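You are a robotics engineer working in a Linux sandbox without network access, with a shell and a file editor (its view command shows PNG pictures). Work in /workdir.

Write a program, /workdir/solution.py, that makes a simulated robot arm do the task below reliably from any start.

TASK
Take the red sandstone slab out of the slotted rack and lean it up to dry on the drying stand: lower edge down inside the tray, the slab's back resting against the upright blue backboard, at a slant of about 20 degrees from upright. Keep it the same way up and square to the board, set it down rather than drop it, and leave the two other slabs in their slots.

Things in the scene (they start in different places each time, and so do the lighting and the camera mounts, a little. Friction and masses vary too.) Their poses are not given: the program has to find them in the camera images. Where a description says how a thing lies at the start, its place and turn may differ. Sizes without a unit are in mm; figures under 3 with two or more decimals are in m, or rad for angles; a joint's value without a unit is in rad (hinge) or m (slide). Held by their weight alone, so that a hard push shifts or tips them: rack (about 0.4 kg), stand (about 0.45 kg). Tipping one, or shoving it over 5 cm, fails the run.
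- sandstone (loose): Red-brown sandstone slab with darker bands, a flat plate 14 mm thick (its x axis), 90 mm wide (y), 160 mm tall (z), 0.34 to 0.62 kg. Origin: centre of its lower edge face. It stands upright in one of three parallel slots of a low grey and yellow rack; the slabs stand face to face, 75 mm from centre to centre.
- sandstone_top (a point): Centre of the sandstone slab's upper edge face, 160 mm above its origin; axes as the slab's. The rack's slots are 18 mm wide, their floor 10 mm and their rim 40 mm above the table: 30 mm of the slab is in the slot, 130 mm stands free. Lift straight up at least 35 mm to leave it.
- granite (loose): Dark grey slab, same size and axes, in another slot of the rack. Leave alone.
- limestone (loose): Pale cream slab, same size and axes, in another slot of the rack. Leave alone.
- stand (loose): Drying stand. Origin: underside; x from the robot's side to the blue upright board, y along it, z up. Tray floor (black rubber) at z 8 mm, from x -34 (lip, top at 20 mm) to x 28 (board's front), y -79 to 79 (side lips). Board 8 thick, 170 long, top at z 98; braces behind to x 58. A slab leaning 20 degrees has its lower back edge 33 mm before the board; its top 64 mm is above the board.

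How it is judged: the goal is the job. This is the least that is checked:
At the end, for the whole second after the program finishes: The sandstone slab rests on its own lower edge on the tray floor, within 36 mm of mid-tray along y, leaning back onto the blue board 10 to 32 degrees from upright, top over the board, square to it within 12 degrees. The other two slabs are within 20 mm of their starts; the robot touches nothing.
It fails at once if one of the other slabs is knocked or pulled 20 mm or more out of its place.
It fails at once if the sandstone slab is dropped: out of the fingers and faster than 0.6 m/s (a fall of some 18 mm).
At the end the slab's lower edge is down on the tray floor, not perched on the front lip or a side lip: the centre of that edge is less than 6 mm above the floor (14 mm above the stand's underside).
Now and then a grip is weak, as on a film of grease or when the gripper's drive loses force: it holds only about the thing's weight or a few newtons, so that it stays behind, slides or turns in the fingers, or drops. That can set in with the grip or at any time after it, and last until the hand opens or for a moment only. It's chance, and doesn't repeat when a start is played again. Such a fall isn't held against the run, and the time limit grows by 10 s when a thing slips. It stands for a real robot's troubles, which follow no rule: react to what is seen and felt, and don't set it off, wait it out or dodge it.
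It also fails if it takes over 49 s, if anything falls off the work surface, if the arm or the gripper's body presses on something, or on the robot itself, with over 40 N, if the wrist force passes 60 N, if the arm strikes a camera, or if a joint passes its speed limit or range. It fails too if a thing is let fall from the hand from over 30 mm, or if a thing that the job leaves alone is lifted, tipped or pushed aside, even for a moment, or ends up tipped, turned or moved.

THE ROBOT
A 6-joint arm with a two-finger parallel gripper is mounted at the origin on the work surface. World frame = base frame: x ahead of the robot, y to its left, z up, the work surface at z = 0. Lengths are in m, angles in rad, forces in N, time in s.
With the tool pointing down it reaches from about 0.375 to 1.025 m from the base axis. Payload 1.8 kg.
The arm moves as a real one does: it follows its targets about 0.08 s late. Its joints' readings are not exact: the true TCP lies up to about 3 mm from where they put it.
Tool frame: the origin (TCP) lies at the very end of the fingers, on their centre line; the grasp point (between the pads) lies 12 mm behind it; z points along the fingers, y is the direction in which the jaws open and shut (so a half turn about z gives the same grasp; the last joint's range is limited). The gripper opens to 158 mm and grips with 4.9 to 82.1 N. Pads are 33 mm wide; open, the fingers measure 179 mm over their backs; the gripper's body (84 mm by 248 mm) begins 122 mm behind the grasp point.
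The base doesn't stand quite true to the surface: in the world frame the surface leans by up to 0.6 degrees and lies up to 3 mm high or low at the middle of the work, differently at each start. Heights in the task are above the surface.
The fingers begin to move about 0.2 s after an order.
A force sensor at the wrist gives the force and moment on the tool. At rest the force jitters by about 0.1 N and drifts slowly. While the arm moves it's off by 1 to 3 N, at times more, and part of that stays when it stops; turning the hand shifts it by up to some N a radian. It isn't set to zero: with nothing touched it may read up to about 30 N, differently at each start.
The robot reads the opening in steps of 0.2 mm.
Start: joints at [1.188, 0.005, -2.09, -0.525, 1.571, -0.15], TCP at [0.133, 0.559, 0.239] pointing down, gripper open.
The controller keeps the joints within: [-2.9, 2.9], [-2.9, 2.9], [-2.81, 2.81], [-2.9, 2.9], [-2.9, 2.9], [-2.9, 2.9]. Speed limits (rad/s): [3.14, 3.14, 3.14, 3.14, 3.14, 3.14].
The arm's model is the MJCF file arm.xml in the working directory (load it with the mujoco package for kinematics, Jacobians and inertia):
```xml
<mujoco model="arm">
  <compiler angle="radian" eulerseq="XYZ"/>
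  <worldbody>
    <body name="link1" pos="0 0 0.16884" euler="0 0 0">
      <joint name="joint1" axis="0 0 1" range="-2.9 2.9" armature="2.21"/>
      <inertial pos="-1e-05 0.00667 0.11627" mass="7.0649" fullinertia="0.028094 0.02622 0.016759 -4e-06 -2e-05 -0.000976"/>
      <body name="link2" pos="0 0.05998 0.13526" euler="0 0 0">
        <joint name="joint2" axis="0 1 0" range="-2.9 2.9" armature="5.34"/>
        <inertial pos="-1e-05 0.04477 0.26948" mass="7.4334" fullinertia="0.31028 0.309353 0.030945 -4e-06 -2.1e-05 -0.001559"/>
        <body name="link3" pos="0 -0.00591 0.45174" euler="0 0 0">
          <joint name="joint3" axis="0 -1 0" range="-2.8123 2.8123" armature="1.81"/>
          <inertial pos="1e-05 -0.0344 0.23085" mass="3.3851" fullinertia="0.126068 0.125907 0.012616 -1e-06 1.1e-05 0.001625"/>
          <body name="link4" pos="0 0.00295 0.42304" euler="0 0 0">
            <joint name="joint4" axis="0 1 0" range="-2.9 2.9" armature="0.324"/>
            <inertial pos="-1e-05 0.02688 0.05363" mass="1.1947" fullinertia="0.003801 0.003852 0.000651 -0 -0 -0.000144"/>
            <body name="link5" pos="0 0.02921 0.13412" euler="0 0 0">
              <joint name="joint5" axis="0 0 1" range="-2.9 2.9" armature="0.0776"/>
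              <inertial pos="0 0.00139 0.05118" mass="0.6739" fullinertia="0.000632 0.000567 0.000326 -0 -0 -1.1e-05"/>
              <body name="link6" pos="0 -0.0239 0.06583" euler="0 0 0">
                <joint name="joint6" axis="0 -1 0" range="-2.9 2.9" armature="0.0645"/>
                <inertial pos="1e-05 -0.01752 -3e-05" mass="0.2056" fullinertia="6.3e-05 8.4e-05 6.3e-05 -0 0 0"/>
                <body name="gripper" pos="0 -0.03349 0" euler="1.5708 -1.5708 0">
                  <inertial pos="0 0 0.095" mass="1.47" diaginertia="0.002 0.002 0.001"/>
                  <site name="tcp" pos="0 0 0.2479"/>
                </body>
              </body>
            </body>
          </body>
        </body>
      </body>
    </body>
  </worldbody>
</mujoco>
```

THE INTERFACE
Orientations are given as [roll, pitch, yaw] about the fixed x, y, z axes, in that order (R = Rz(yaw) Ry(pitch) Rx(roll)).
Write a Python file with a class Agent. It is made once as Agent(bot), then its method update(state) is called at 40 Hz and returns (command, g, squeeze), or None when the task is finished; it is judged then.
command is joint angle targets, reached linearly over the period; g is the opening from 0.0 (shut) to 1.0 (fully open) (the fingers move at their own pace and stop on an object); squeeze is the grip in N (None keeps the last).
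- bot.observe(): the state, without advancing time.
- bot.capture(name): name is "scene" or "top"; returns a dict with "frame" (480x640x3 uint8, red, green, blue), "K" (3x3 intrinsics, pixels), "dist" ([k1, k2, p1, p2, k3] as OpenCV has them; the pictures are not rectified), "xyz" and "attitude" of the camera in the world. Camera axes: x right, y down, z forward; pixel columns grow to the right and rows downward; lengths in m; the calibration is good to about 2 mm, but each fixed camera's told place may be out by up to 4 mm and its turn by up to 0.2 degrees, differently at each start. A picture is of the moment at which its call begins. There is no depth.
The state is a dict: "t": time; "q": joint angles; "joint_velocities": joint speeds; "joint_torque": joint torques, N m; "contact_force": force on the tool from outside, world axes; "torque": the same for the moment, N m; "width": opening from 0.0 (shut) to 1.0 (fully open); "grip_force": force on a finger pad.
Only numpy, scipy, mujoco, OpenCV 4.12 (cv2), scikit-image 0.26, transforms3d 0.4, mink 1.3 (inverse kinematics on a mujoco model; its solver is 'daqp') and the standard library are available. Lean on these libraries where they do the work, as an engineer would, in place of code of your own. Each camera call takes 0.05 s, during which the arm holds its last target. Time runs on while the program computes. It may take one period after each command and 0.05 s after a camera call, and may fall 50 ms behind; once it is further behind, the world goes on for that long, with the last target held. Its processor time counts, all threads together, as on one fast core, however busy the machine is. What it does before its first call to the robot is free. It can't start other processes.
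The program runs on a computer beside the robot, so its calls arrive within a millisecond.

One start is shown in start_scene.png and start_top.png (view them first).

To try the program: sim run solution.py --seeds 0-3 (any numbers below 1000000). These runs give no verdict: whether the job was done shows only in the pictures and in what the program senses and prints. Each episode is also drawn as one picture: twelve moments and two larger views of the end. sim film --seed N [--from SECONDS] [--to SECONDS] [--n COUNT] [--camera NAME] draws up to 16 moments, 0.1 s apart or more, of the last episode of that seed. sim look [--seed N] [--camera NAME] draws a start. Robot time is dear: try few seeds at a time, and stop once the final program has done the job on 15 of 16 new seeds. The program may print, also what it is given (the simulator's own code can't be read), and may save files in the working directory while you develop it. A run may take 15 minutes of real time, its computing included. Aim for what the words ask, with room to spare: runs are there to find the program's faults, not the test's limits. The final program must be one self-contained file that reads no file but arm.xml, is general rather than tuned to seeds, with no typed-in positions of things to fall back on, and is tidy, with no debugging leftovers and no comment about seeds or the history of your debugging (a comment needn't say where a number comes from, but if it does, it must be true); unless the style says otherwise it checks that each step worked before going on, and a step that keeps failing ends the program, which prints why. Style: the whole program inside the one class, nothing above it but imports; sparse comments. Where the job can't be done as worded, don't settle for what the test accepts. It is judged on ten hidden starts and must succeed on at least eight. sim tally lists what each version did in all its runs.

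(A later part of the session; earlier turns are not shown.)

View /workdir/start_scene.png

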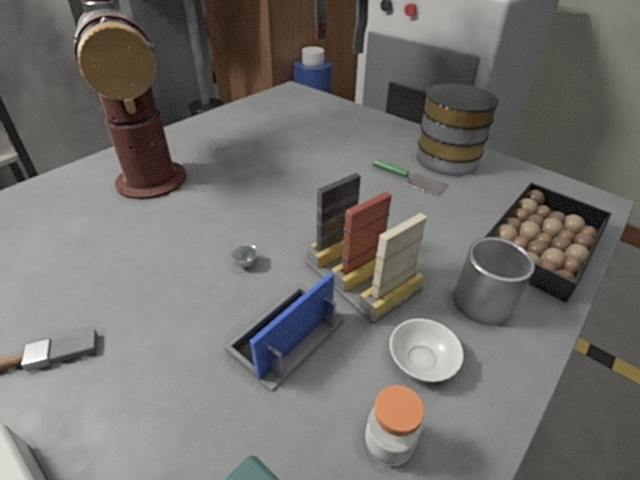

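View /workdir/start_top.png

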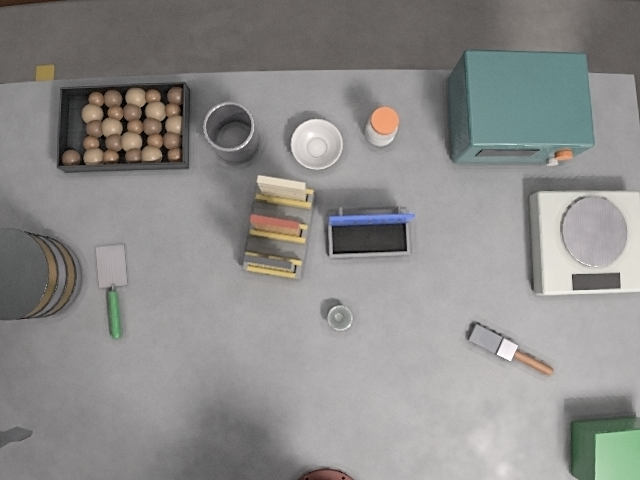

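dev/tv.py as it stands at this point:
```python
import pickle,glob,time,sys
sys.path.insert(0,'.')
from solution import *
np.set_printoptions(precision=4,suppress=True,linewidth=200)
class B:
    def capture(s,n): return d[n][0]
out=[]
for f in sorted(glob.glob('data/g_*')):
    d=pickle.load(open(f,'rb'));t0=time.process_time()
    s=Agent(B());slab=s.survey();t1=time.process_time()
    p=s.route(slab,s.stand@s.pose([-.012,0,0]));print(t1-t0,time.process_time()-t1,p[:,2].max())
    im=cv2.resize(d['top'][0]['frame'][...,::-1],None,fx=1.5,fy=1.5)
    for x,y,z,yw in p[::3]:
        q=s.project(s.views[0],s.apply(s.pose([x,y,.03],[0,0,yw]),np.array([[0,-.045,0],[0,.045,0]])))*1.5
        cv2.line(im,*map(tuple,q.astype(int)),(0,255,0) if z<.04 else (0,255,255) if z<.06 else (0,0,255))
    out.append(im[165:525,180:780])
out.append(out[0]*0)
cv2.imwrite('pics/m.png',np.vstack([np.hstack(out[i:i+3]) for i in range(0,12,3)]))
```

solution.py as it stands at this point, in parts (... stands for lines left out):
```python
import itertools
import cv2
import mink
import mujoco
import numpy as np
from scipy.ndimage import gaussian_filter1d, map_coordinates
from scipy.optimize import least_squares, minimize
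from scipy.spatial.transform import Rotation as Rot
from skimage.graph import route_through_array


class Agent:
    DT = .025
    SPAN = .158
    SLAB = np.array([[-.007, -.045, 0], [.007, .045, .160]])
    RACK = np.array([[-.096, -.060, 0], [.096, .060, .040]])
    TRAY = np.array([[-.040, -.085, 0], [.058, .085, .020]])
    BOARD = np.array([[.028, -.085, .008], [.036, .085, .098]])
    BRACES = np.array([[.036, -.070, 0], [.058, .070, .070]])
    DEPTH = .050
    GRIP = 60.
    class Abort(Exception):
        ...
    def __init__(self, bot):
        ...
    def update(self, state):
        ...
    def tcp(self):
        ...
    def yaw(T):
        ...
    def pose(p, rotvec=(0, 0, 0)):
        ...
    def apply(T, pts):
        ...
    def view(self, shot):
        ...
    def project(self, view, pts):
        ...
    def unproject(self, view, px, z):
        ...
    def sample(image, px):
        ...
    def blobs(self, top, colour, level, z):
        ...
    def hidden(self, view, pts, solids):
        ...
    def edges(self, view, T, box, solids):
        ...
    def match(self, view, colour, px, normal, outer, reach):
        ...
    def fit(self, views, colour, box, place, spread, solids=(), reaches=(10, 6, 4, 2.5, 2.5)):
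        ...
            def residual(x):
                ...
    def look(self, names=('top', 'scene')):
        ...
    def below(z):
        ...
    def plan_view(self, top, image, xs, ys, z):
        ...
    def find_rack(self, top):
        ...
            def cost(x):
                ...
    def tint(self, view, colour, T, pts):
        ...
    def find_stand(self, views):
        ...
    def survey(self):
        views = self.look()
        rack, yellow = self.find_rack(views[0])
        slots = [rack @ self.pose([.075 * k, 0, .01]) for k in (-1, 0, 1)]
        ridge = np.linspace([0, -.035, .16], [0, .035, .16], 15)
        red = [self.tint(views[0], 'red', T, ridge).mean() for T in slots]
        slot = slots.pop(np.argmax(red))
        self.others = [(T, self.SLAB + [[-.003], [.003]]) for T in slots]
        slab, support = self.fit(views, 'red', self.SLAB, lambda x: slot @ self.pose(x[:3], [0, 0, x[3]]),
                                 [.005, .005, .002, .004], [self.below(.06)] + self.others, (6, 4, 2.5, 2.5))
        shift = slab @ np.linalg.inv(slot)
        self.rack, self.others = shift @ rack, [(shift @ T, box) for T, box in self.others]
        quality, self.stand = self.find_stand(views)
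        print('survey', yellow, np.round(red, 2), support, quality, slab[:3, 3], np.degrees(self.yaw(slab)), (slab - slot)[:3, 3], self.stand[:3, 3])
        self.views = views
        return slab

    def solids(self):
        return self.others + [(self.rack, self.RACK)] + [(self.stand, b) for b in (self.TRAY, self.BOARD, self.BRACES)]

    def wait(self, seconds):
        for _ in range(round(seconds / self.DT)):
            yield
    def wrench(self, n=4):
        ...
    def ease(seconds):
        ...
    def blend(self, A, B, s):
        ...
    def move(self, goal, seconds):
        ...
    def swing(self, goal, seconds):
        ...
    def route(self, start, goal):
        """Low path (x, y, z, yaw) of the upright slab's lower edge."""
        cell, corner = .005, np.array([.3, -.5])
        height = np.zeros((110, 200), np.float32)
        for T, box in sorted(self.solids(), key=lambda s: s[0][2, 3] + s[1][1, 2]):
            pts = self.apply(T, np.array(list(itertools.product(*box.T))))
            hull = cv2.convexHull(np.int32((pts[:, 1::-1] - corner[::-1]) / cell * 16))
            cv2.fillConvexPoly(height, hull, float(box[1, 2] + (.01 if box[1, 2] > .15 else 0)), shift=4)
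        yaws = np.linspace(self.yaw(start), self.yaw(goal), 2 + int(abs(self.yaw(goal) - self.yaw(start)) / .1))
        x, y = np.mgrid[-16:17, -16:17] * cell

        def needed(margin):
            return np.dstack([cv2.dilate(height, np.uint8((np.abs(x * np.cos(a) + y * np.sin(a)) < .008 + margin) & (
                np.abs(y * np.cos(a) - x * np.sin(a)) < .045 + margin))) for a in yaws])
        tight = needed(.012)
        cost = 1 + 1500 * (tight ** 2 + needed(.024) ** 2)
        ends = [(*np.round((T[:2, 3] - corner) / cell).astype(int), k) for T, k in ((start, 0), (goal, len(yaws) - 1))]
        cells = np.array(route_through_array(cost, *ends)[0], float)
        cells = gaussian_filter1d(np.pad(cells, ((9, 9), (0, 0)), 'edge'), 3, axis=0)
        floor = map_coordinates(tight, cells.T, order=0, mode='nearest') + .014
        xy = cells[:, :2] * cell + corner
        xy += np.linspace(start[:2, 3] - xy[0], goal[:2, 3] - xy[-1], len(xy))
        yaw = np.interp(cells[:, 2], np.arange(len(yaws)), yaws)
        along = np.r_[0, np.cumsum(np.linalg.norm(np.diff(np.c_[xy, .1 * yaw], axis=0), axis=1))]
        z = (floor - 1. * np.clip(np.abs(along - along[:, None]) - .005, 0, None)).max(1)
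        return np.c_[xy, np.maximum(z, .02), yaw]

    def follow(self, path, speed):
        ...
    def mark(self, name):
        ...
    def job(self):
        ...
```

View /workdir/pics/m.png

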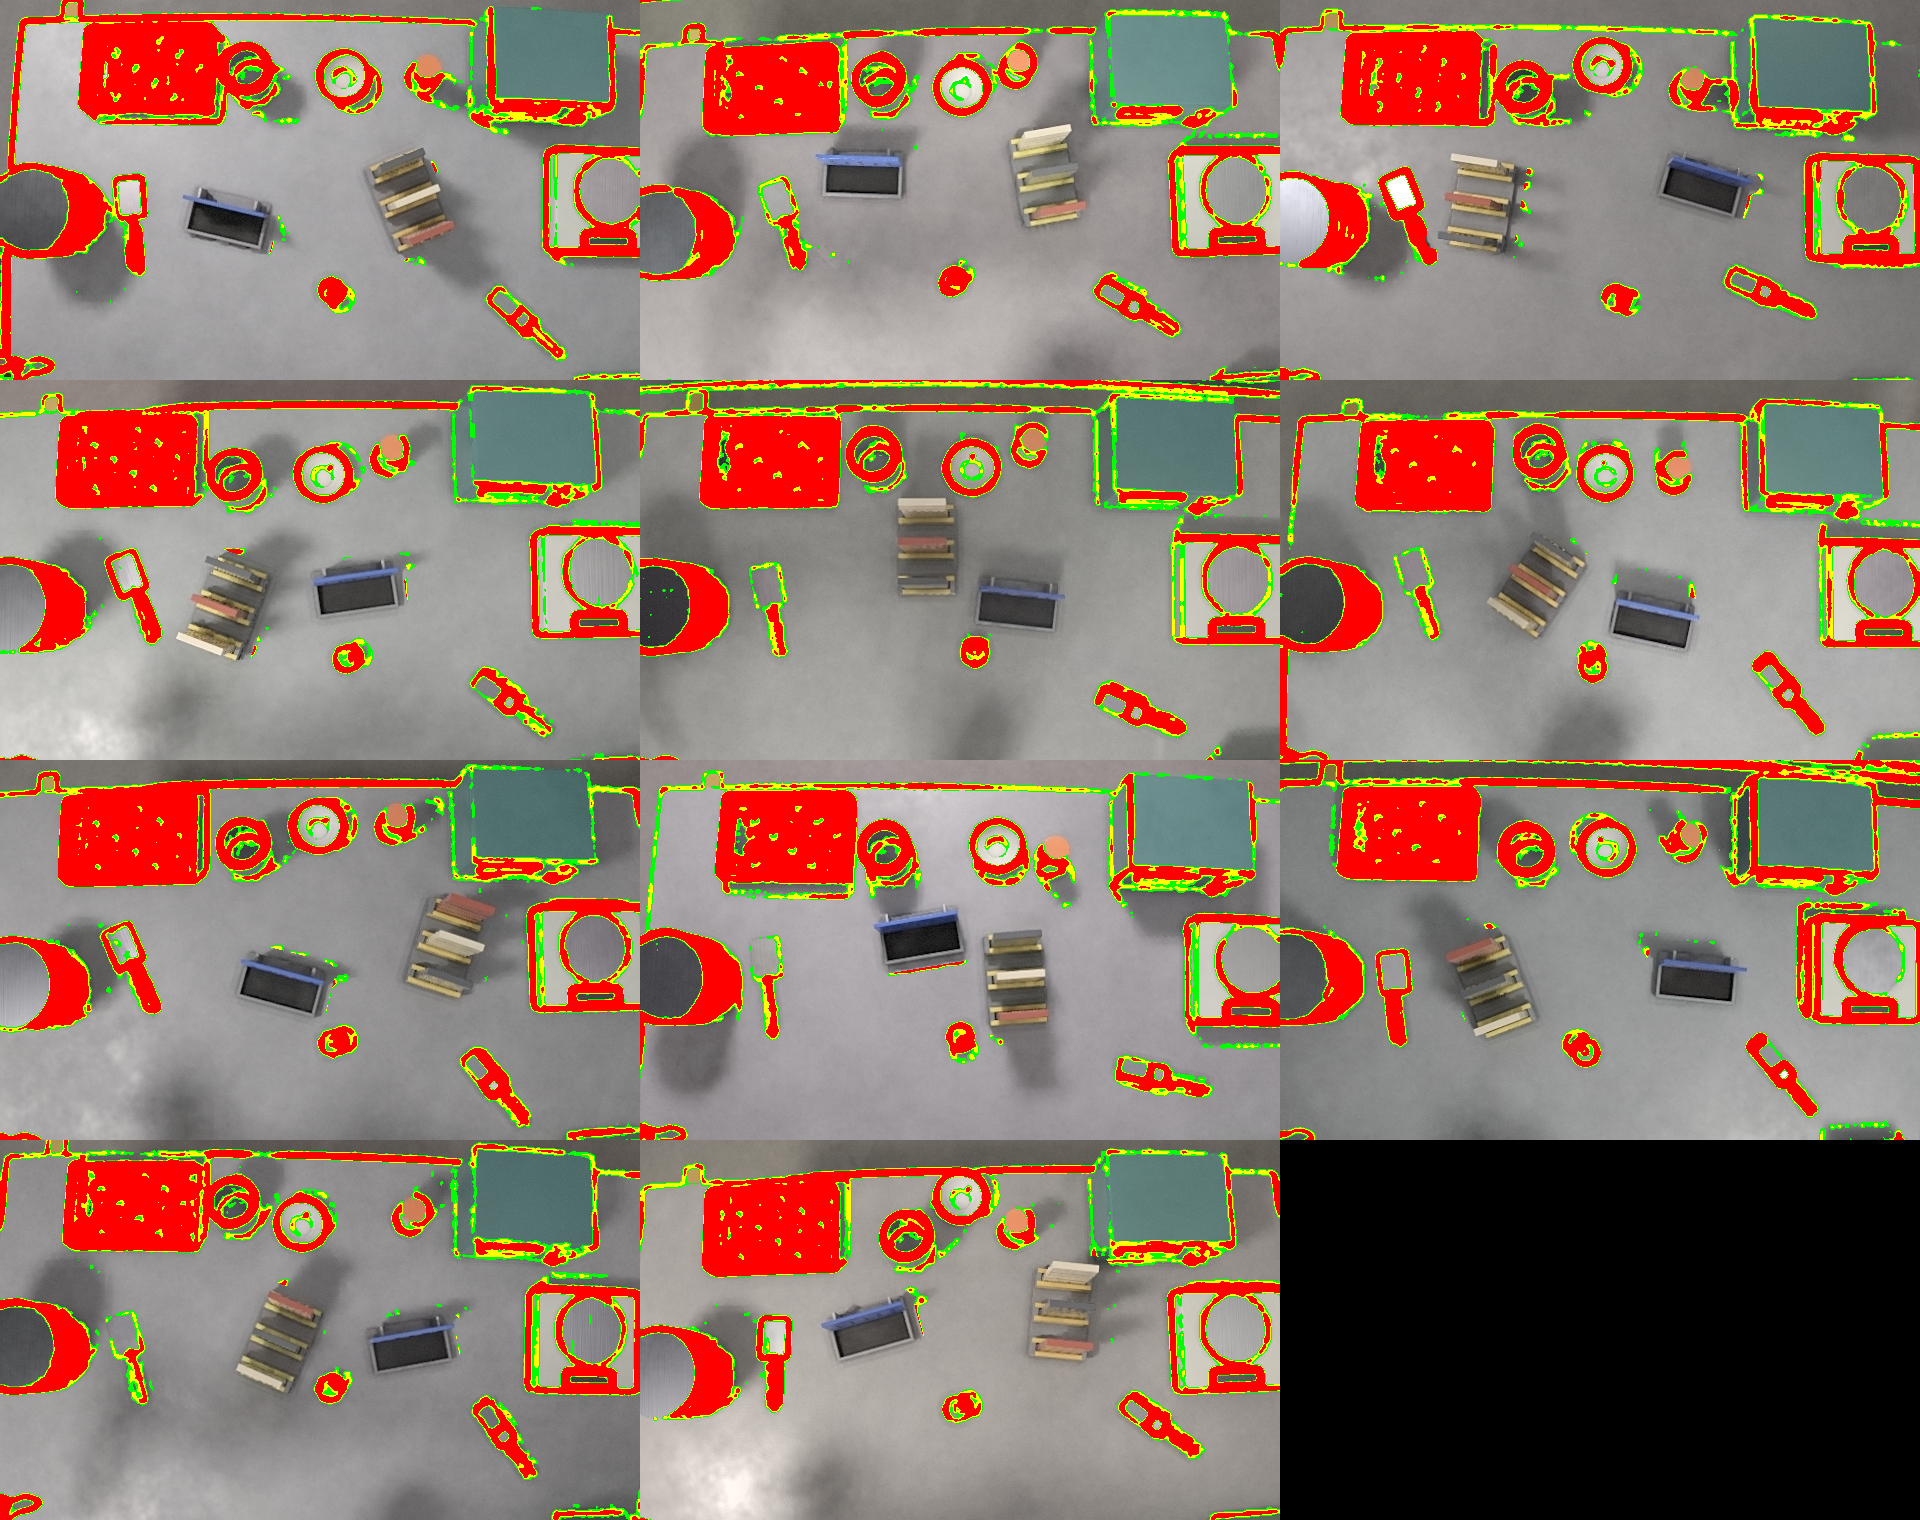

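```bash
cd /workdir; python - <<'E'
s=open('solution.py').read()
s=s.replace('''    def solids(self):''','''    def corners(self, T, box):
        return self.apply(T, np.array(list(itertools.product(*box.T))))

    def map_heights(self, top, slab):
        """Height map of the work area; anything unknown that shows sharp detail counts as tall."""
        grey = np.log(top['rgb'].mean(2) + 20)
        detail = np.uint8(cv2.GaussianBlur(np.abs(grey - cv2.GaussianBlur(grey, (0, 0), 2)), (0, 0), 1.5) > .028)
        known = np.zeros_like(detail)
        for T, box in self.solids() + [(slab, self.SLAB)]:
            cv2.fillConvexPoly(known, cv2.convexHull(np.int32(self.project(top, self.corners(T, box)))), 1)
        detail[cv2.dilate(known, cv2.getStructuringElement(cv2.MORPH_ELLIPSE, (17, 17))) > 0] = 0
        detail = remove_small_objects(cv2.morphologyEx(detail, cv2.MORPH_OPEN, np.ones((4, 4))) > 0, max_size=80)
        xs, ys = (low + np.arange(n) * self.CELL for low, n in zip(self.CORNER, (130, 220)))
        height = np.float32(self.plan_view(top, np.uint8(detail), xs, ys, .02) > 0) * .13
        for T, box in self.solids():
            layer = np.zeros_like(height)
            pts = self.corners(T, box)
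            hull = cv2.convexHull(np.int32((pts[:, :2] - self.CORNER)[:, ::-1] / self.CELL * 16))
            cv2.fillConvexPoly(layer, hull, pts[:, 2].max() - self.stand[2, 3], shift=4)
            height = np.maximum(height, layer)
        return height

    def solids(self):''')
i=s.index("        cell, corner = .005");j=s.index("        yaws = np.linspace")
s=s[:i]+"        cell, corner, height = self.CELL, self.CORNER, self.height\n"+s[j:]
s=s.replace("        self.views = views\n        return slab","        self.views = views\n        self.height = self.map_heights(views[0], slab)\n        return slab")
s=s.replace("    DEPTH =","    CELL, CORNER = .005, np.array([.25, -.55])\n    DEPTH =")
s=s.replace("import route_through_array","import route_through_array\nfrom skimage.morphology import remove_small_objects")
s=s.replace("1 + 1500 *","1 + 250 *")
open('solution.py','w').write(s)
E
OMP_NUM_THREADS=1 python dev/tv.py | grep -v survey; cat solution.py dev/logtail.py > dev/run.py; sim run dev/run.py --seeds 0-1
```

View /workdir/pics/m.png

```text
0.2712517910000001 0.1251644759999999 0.053282879292964935
0.252500862 0.04923087299999995 0.05260281264781952
0.25040809200000025 0.031047322999999682 0.056057654321193695
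0.2517133119999997 0.06342242900000006 0.05251099914312363
0.24228258700000005 0.04657684099999981 0.05389309674501419
0.37597901999999994 0.039102157000000304 0.05529197305440903
0.3785725179999999 0.028596412000000182 0.0520828515291214
0.2703551599999998 0.015827166999999864 0.052863024175167084
0.24237458700000047 0.07283300299999951 0.05511081963777542
0.2434616089999997 0.057063216000000416 0.05476012080907822
0.25965976400000024 0.07311326299999976 0.05326057970523834
seed 0: ran (20.82 s)
  peaks (forces smoothed over 0.04 s; joint_speed as a share of its limit): {'wrist_N': 7.47, 'joint_speed': 0.24}
  printed:
    /workdir/data/r_1799217161346.pkl
    survey 0.07811952382326126 [0.01 0.18 0.  ] [0.9091 0.5472] 0.9274891774891775 [0.5045 0.1992 0.0095] -20.421385824071717 [-0.001  -0.0025 -0.0005] [ 0.53  -0.071  0.001]
    seen 0.1 [ 2.51  3.6  -8.04  0.06 -0.15 -0.04] 158.1 0.0
    above 2.58 [ 2.21  3.32 -8.27 -0.02 -0.13 -0.05] 50.0 0.0
    down 4.15 [ 1.94  3.79 -8.13  0.02 -0.1  -0.04] 50.0 0.0
    gripped 6.15 [ 1.6   5.17 -1.01  0.42  0.11  0.04] 13.8 59.8
    shift [-0.002   0.0008  0.    ]
    lifted 7.67 [  2.34   3.69 -12.54   0.02  -0.12  -0.05] 13.8 59.8
    carried 10.97 [  2.1    3.72 -12.29   0.07  -0.13  -0.04] 13.8 59.8
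    tilted 12.38 [  1.8    3.96 -12.45   0.15  -0.87  -0.08] 13.8 59.8
    touch z [-0.0046 -0.0001  0.005   1.    ]
    touch 14.25 [-0.47  4.99 -5.12  0.46  0.58 -0.19] 13.8 59.8
    open 16.05 [ 1.81  3.82 -8.09  0.11 -0.57 -0.08] 49.9 0.0
    final [-0.0142 -0.002   0.012 ] [ 0.0237 21.3579  0.1255] [1.     0.8333]
seed 1: ran (22.07 s, 0.05 s of it while the program computed)
  peaks (forces smoothed over 0.04 s; joint_speed as a share of its limit): {'wrist_N': 7.7, 'joint_speed': 0.42}
  printed:
    /workdir/data/r_1799217161521.pkl
    survey 0.10699761658906937 [ 0.16 -0.02 -0.01] [0.9091 0.7869] 0.9262360446570973 [ 0.532  -0.1801  0.007 ] 9.392872902062372 [-0.0006 -0.0017 -0.003 ] [ 0.6161  0.2227 -0.0017]
    seen 0.1 [ 0.79 -4.03 -1.79 -0.05 -0.   -0.04] 158.1 0.0
    above 2.62 [-0.07 -3.74 -2.15 -0.08  0.03  0.  ] 50.0 0.0
    down 4.2 [ 0.12 -3.26 -2.   -0.01 -0.    0.  ] 50.0 0.0
    gripped 6.2 [-0.13 -3.07 -0.63  0.1   0.12  0.01] 13.8 60.0
    shift [0. 0. 0.]
    lifted 7.72 [ 0.21 -3.6  -7.64 -0.01  0.01  0.01] 13.8 60.0
    carried 12.3 [ 0.26 -3.44 -7.57 -0.02  0.01  0.02] 13.8 60.0
    tilted 13.7 [ 0.51 -3.42 -7.53 -0.07 -0.85  0.03] 13.8 60.0
    touch z [-0.0046 -0.      0.0059  1.    ]
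    touch 15.5 [-1.44 -4.05 -2.34 -0.28  0.3   0.05] 13.8 60.0
    open 17.3 [-0.04 -3.32 -1.63 -0.05 -0.41  0.03] 49.9 0.0
    final [-0.0193  0.0007  0.0101] [ 0.3714 23.3816  1.7949] [0.961 0.75 ]
seed 0 drawn, picture: /workdir/pics/film_13_0.png
seed 1 drawn, picture: /workdir/pics/film_13_1.png
2 run
```

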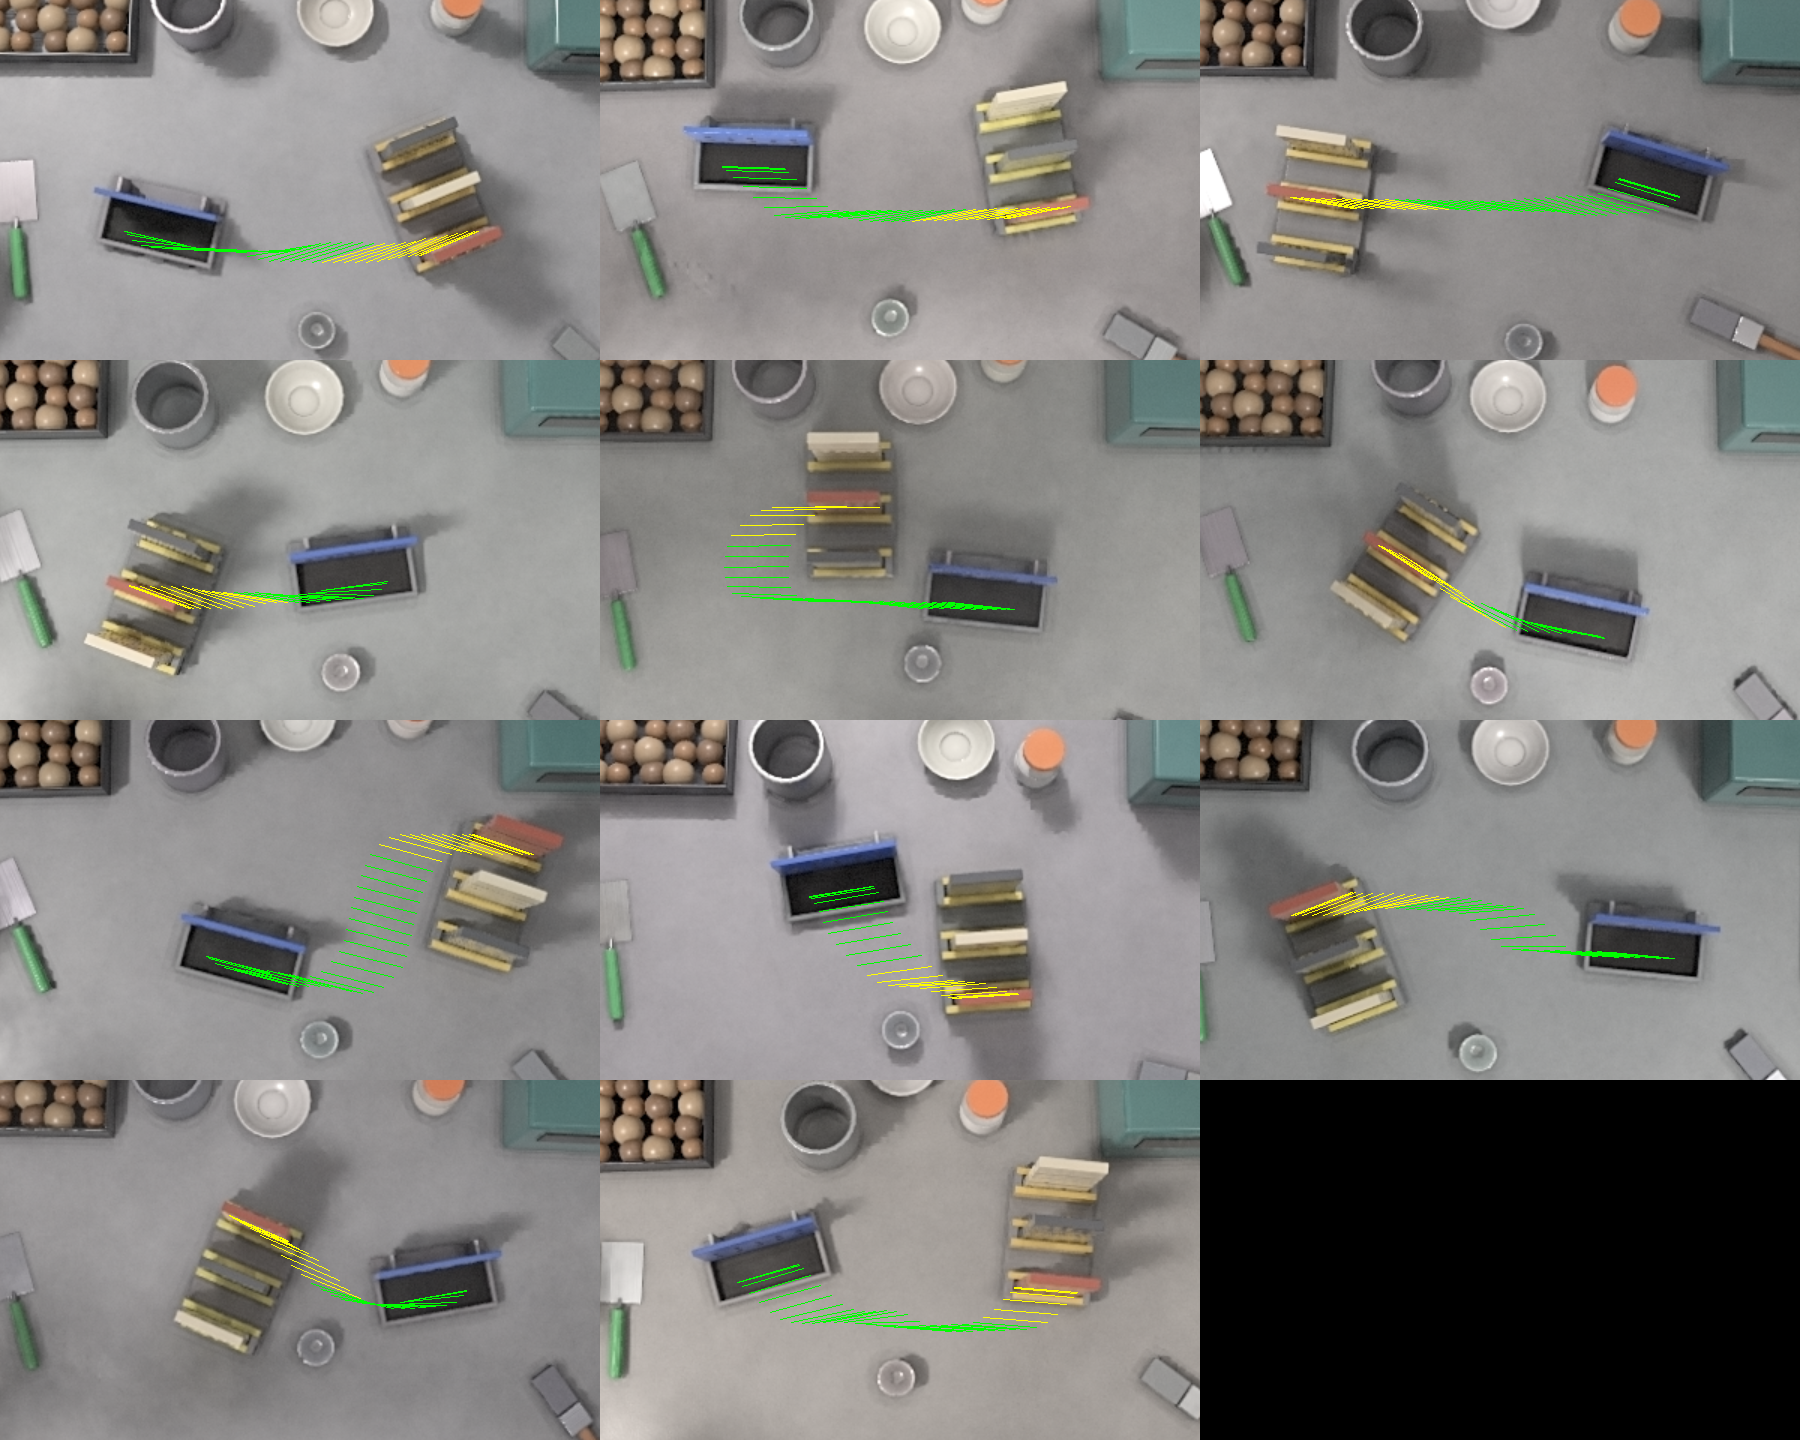

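View /workdir/pics/film_13_1.png

```bash
cd /workdir; cat > dev/plot.py <<'E'
import pickle,sys,cv2,numpy as np
def plot(f,t0=None,t1=None):
    L=pickle.load(open(f,'rb'))['log']
    t=np.array([l['t'] for l in L]);F=np.array([l['contact_force'] for l in L]);M=np.array([l['torque'] for l in L])
    F-=F[140:160].mean(0);M-=M[140:160].mean(0)
    rows=[('F',F),('M',M),('width',np.clip([[l['width']*158] for l in L],0,30)),('grip',np.array([[l['grip_force']] for l in L])),('z',np.array([[l['tcp'][2,3]*1e3,l['target'][2,3]*1e3] for l in L]).clip(0,220)),('err',np.array([(l['tcp']-l['target'])[:3,3]*1e3 for l in L]).clip(-3,3))]
    k=(t>=(t0 or 0))&(t<=(t1 or 99));t=t[k];W=1800;ims=[]
    for n,y in rows:
        y=y[k];H=300 if n in 'FM' else 110;im=np.full((H,W,3),255,np.uint8);lo,hi=y.min()-1e-3,y.max()+1e-3
        X=lambda t_:(60+(t_-t[0])/(t[-1]-t[0])*(W-70));Y=lambda v:H-8-(v-lo)/(hi-lo)*(H-16)
        for s in range(int(t[0])+1,int(t[-1])+1): cv2.line(im,(int(X(s)),0),(int(X(s)),H),(225,)*3);cv2.putText(im,str(s),(int(X(s)),H-2),0,.35,(0,0,0))
        for v in np.linspace(lo,hi,7 if H>200 else 3): cv2.line(im,(55,int(Y(v))),(W,int(Y(v))),(225,)*3);cv2.putText(im,'%.2f'%v,(0,int(Y(v))+4),0,.4,(0,0,0))
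        for c,col in zip(y.T,[(0,0,255),(0,160,0),(255,0,0)]): cv2.polylines(im,[np.int32(np.c_[X(t),Y(c)])],False,col)
        cv2.putText(im,n,(70,15),0,.6,(0,0,0));ims.append(im)
    return np.vstack(ims)
if __name__=='__main__':
    cv2.imwrite('pics/p.png',np.vstack([plot(a.split(':')[0],*map(float,a.split(':')[1:])) for a in sys.argv[1:]]))
E
python dev/plot.py data/r_1799217161346.pkl data/r_1799217161521.pkl
python -c "
import pickle,cv2,numpy as np
R=[]
for f in ('346','521'):
  S=pickle.load(open('data/r_1799217161%s.pkl'%f,'rb'))['shots'];R.append(np.hstack([s[2]['frame'][...,::-1] for s in (S[3],S[4],S[6])]))
cv2.imwrite('pics/m.png',np.vstack(R))"
```

View /workdir/pics/p.png

View /workdir/pics/m.png

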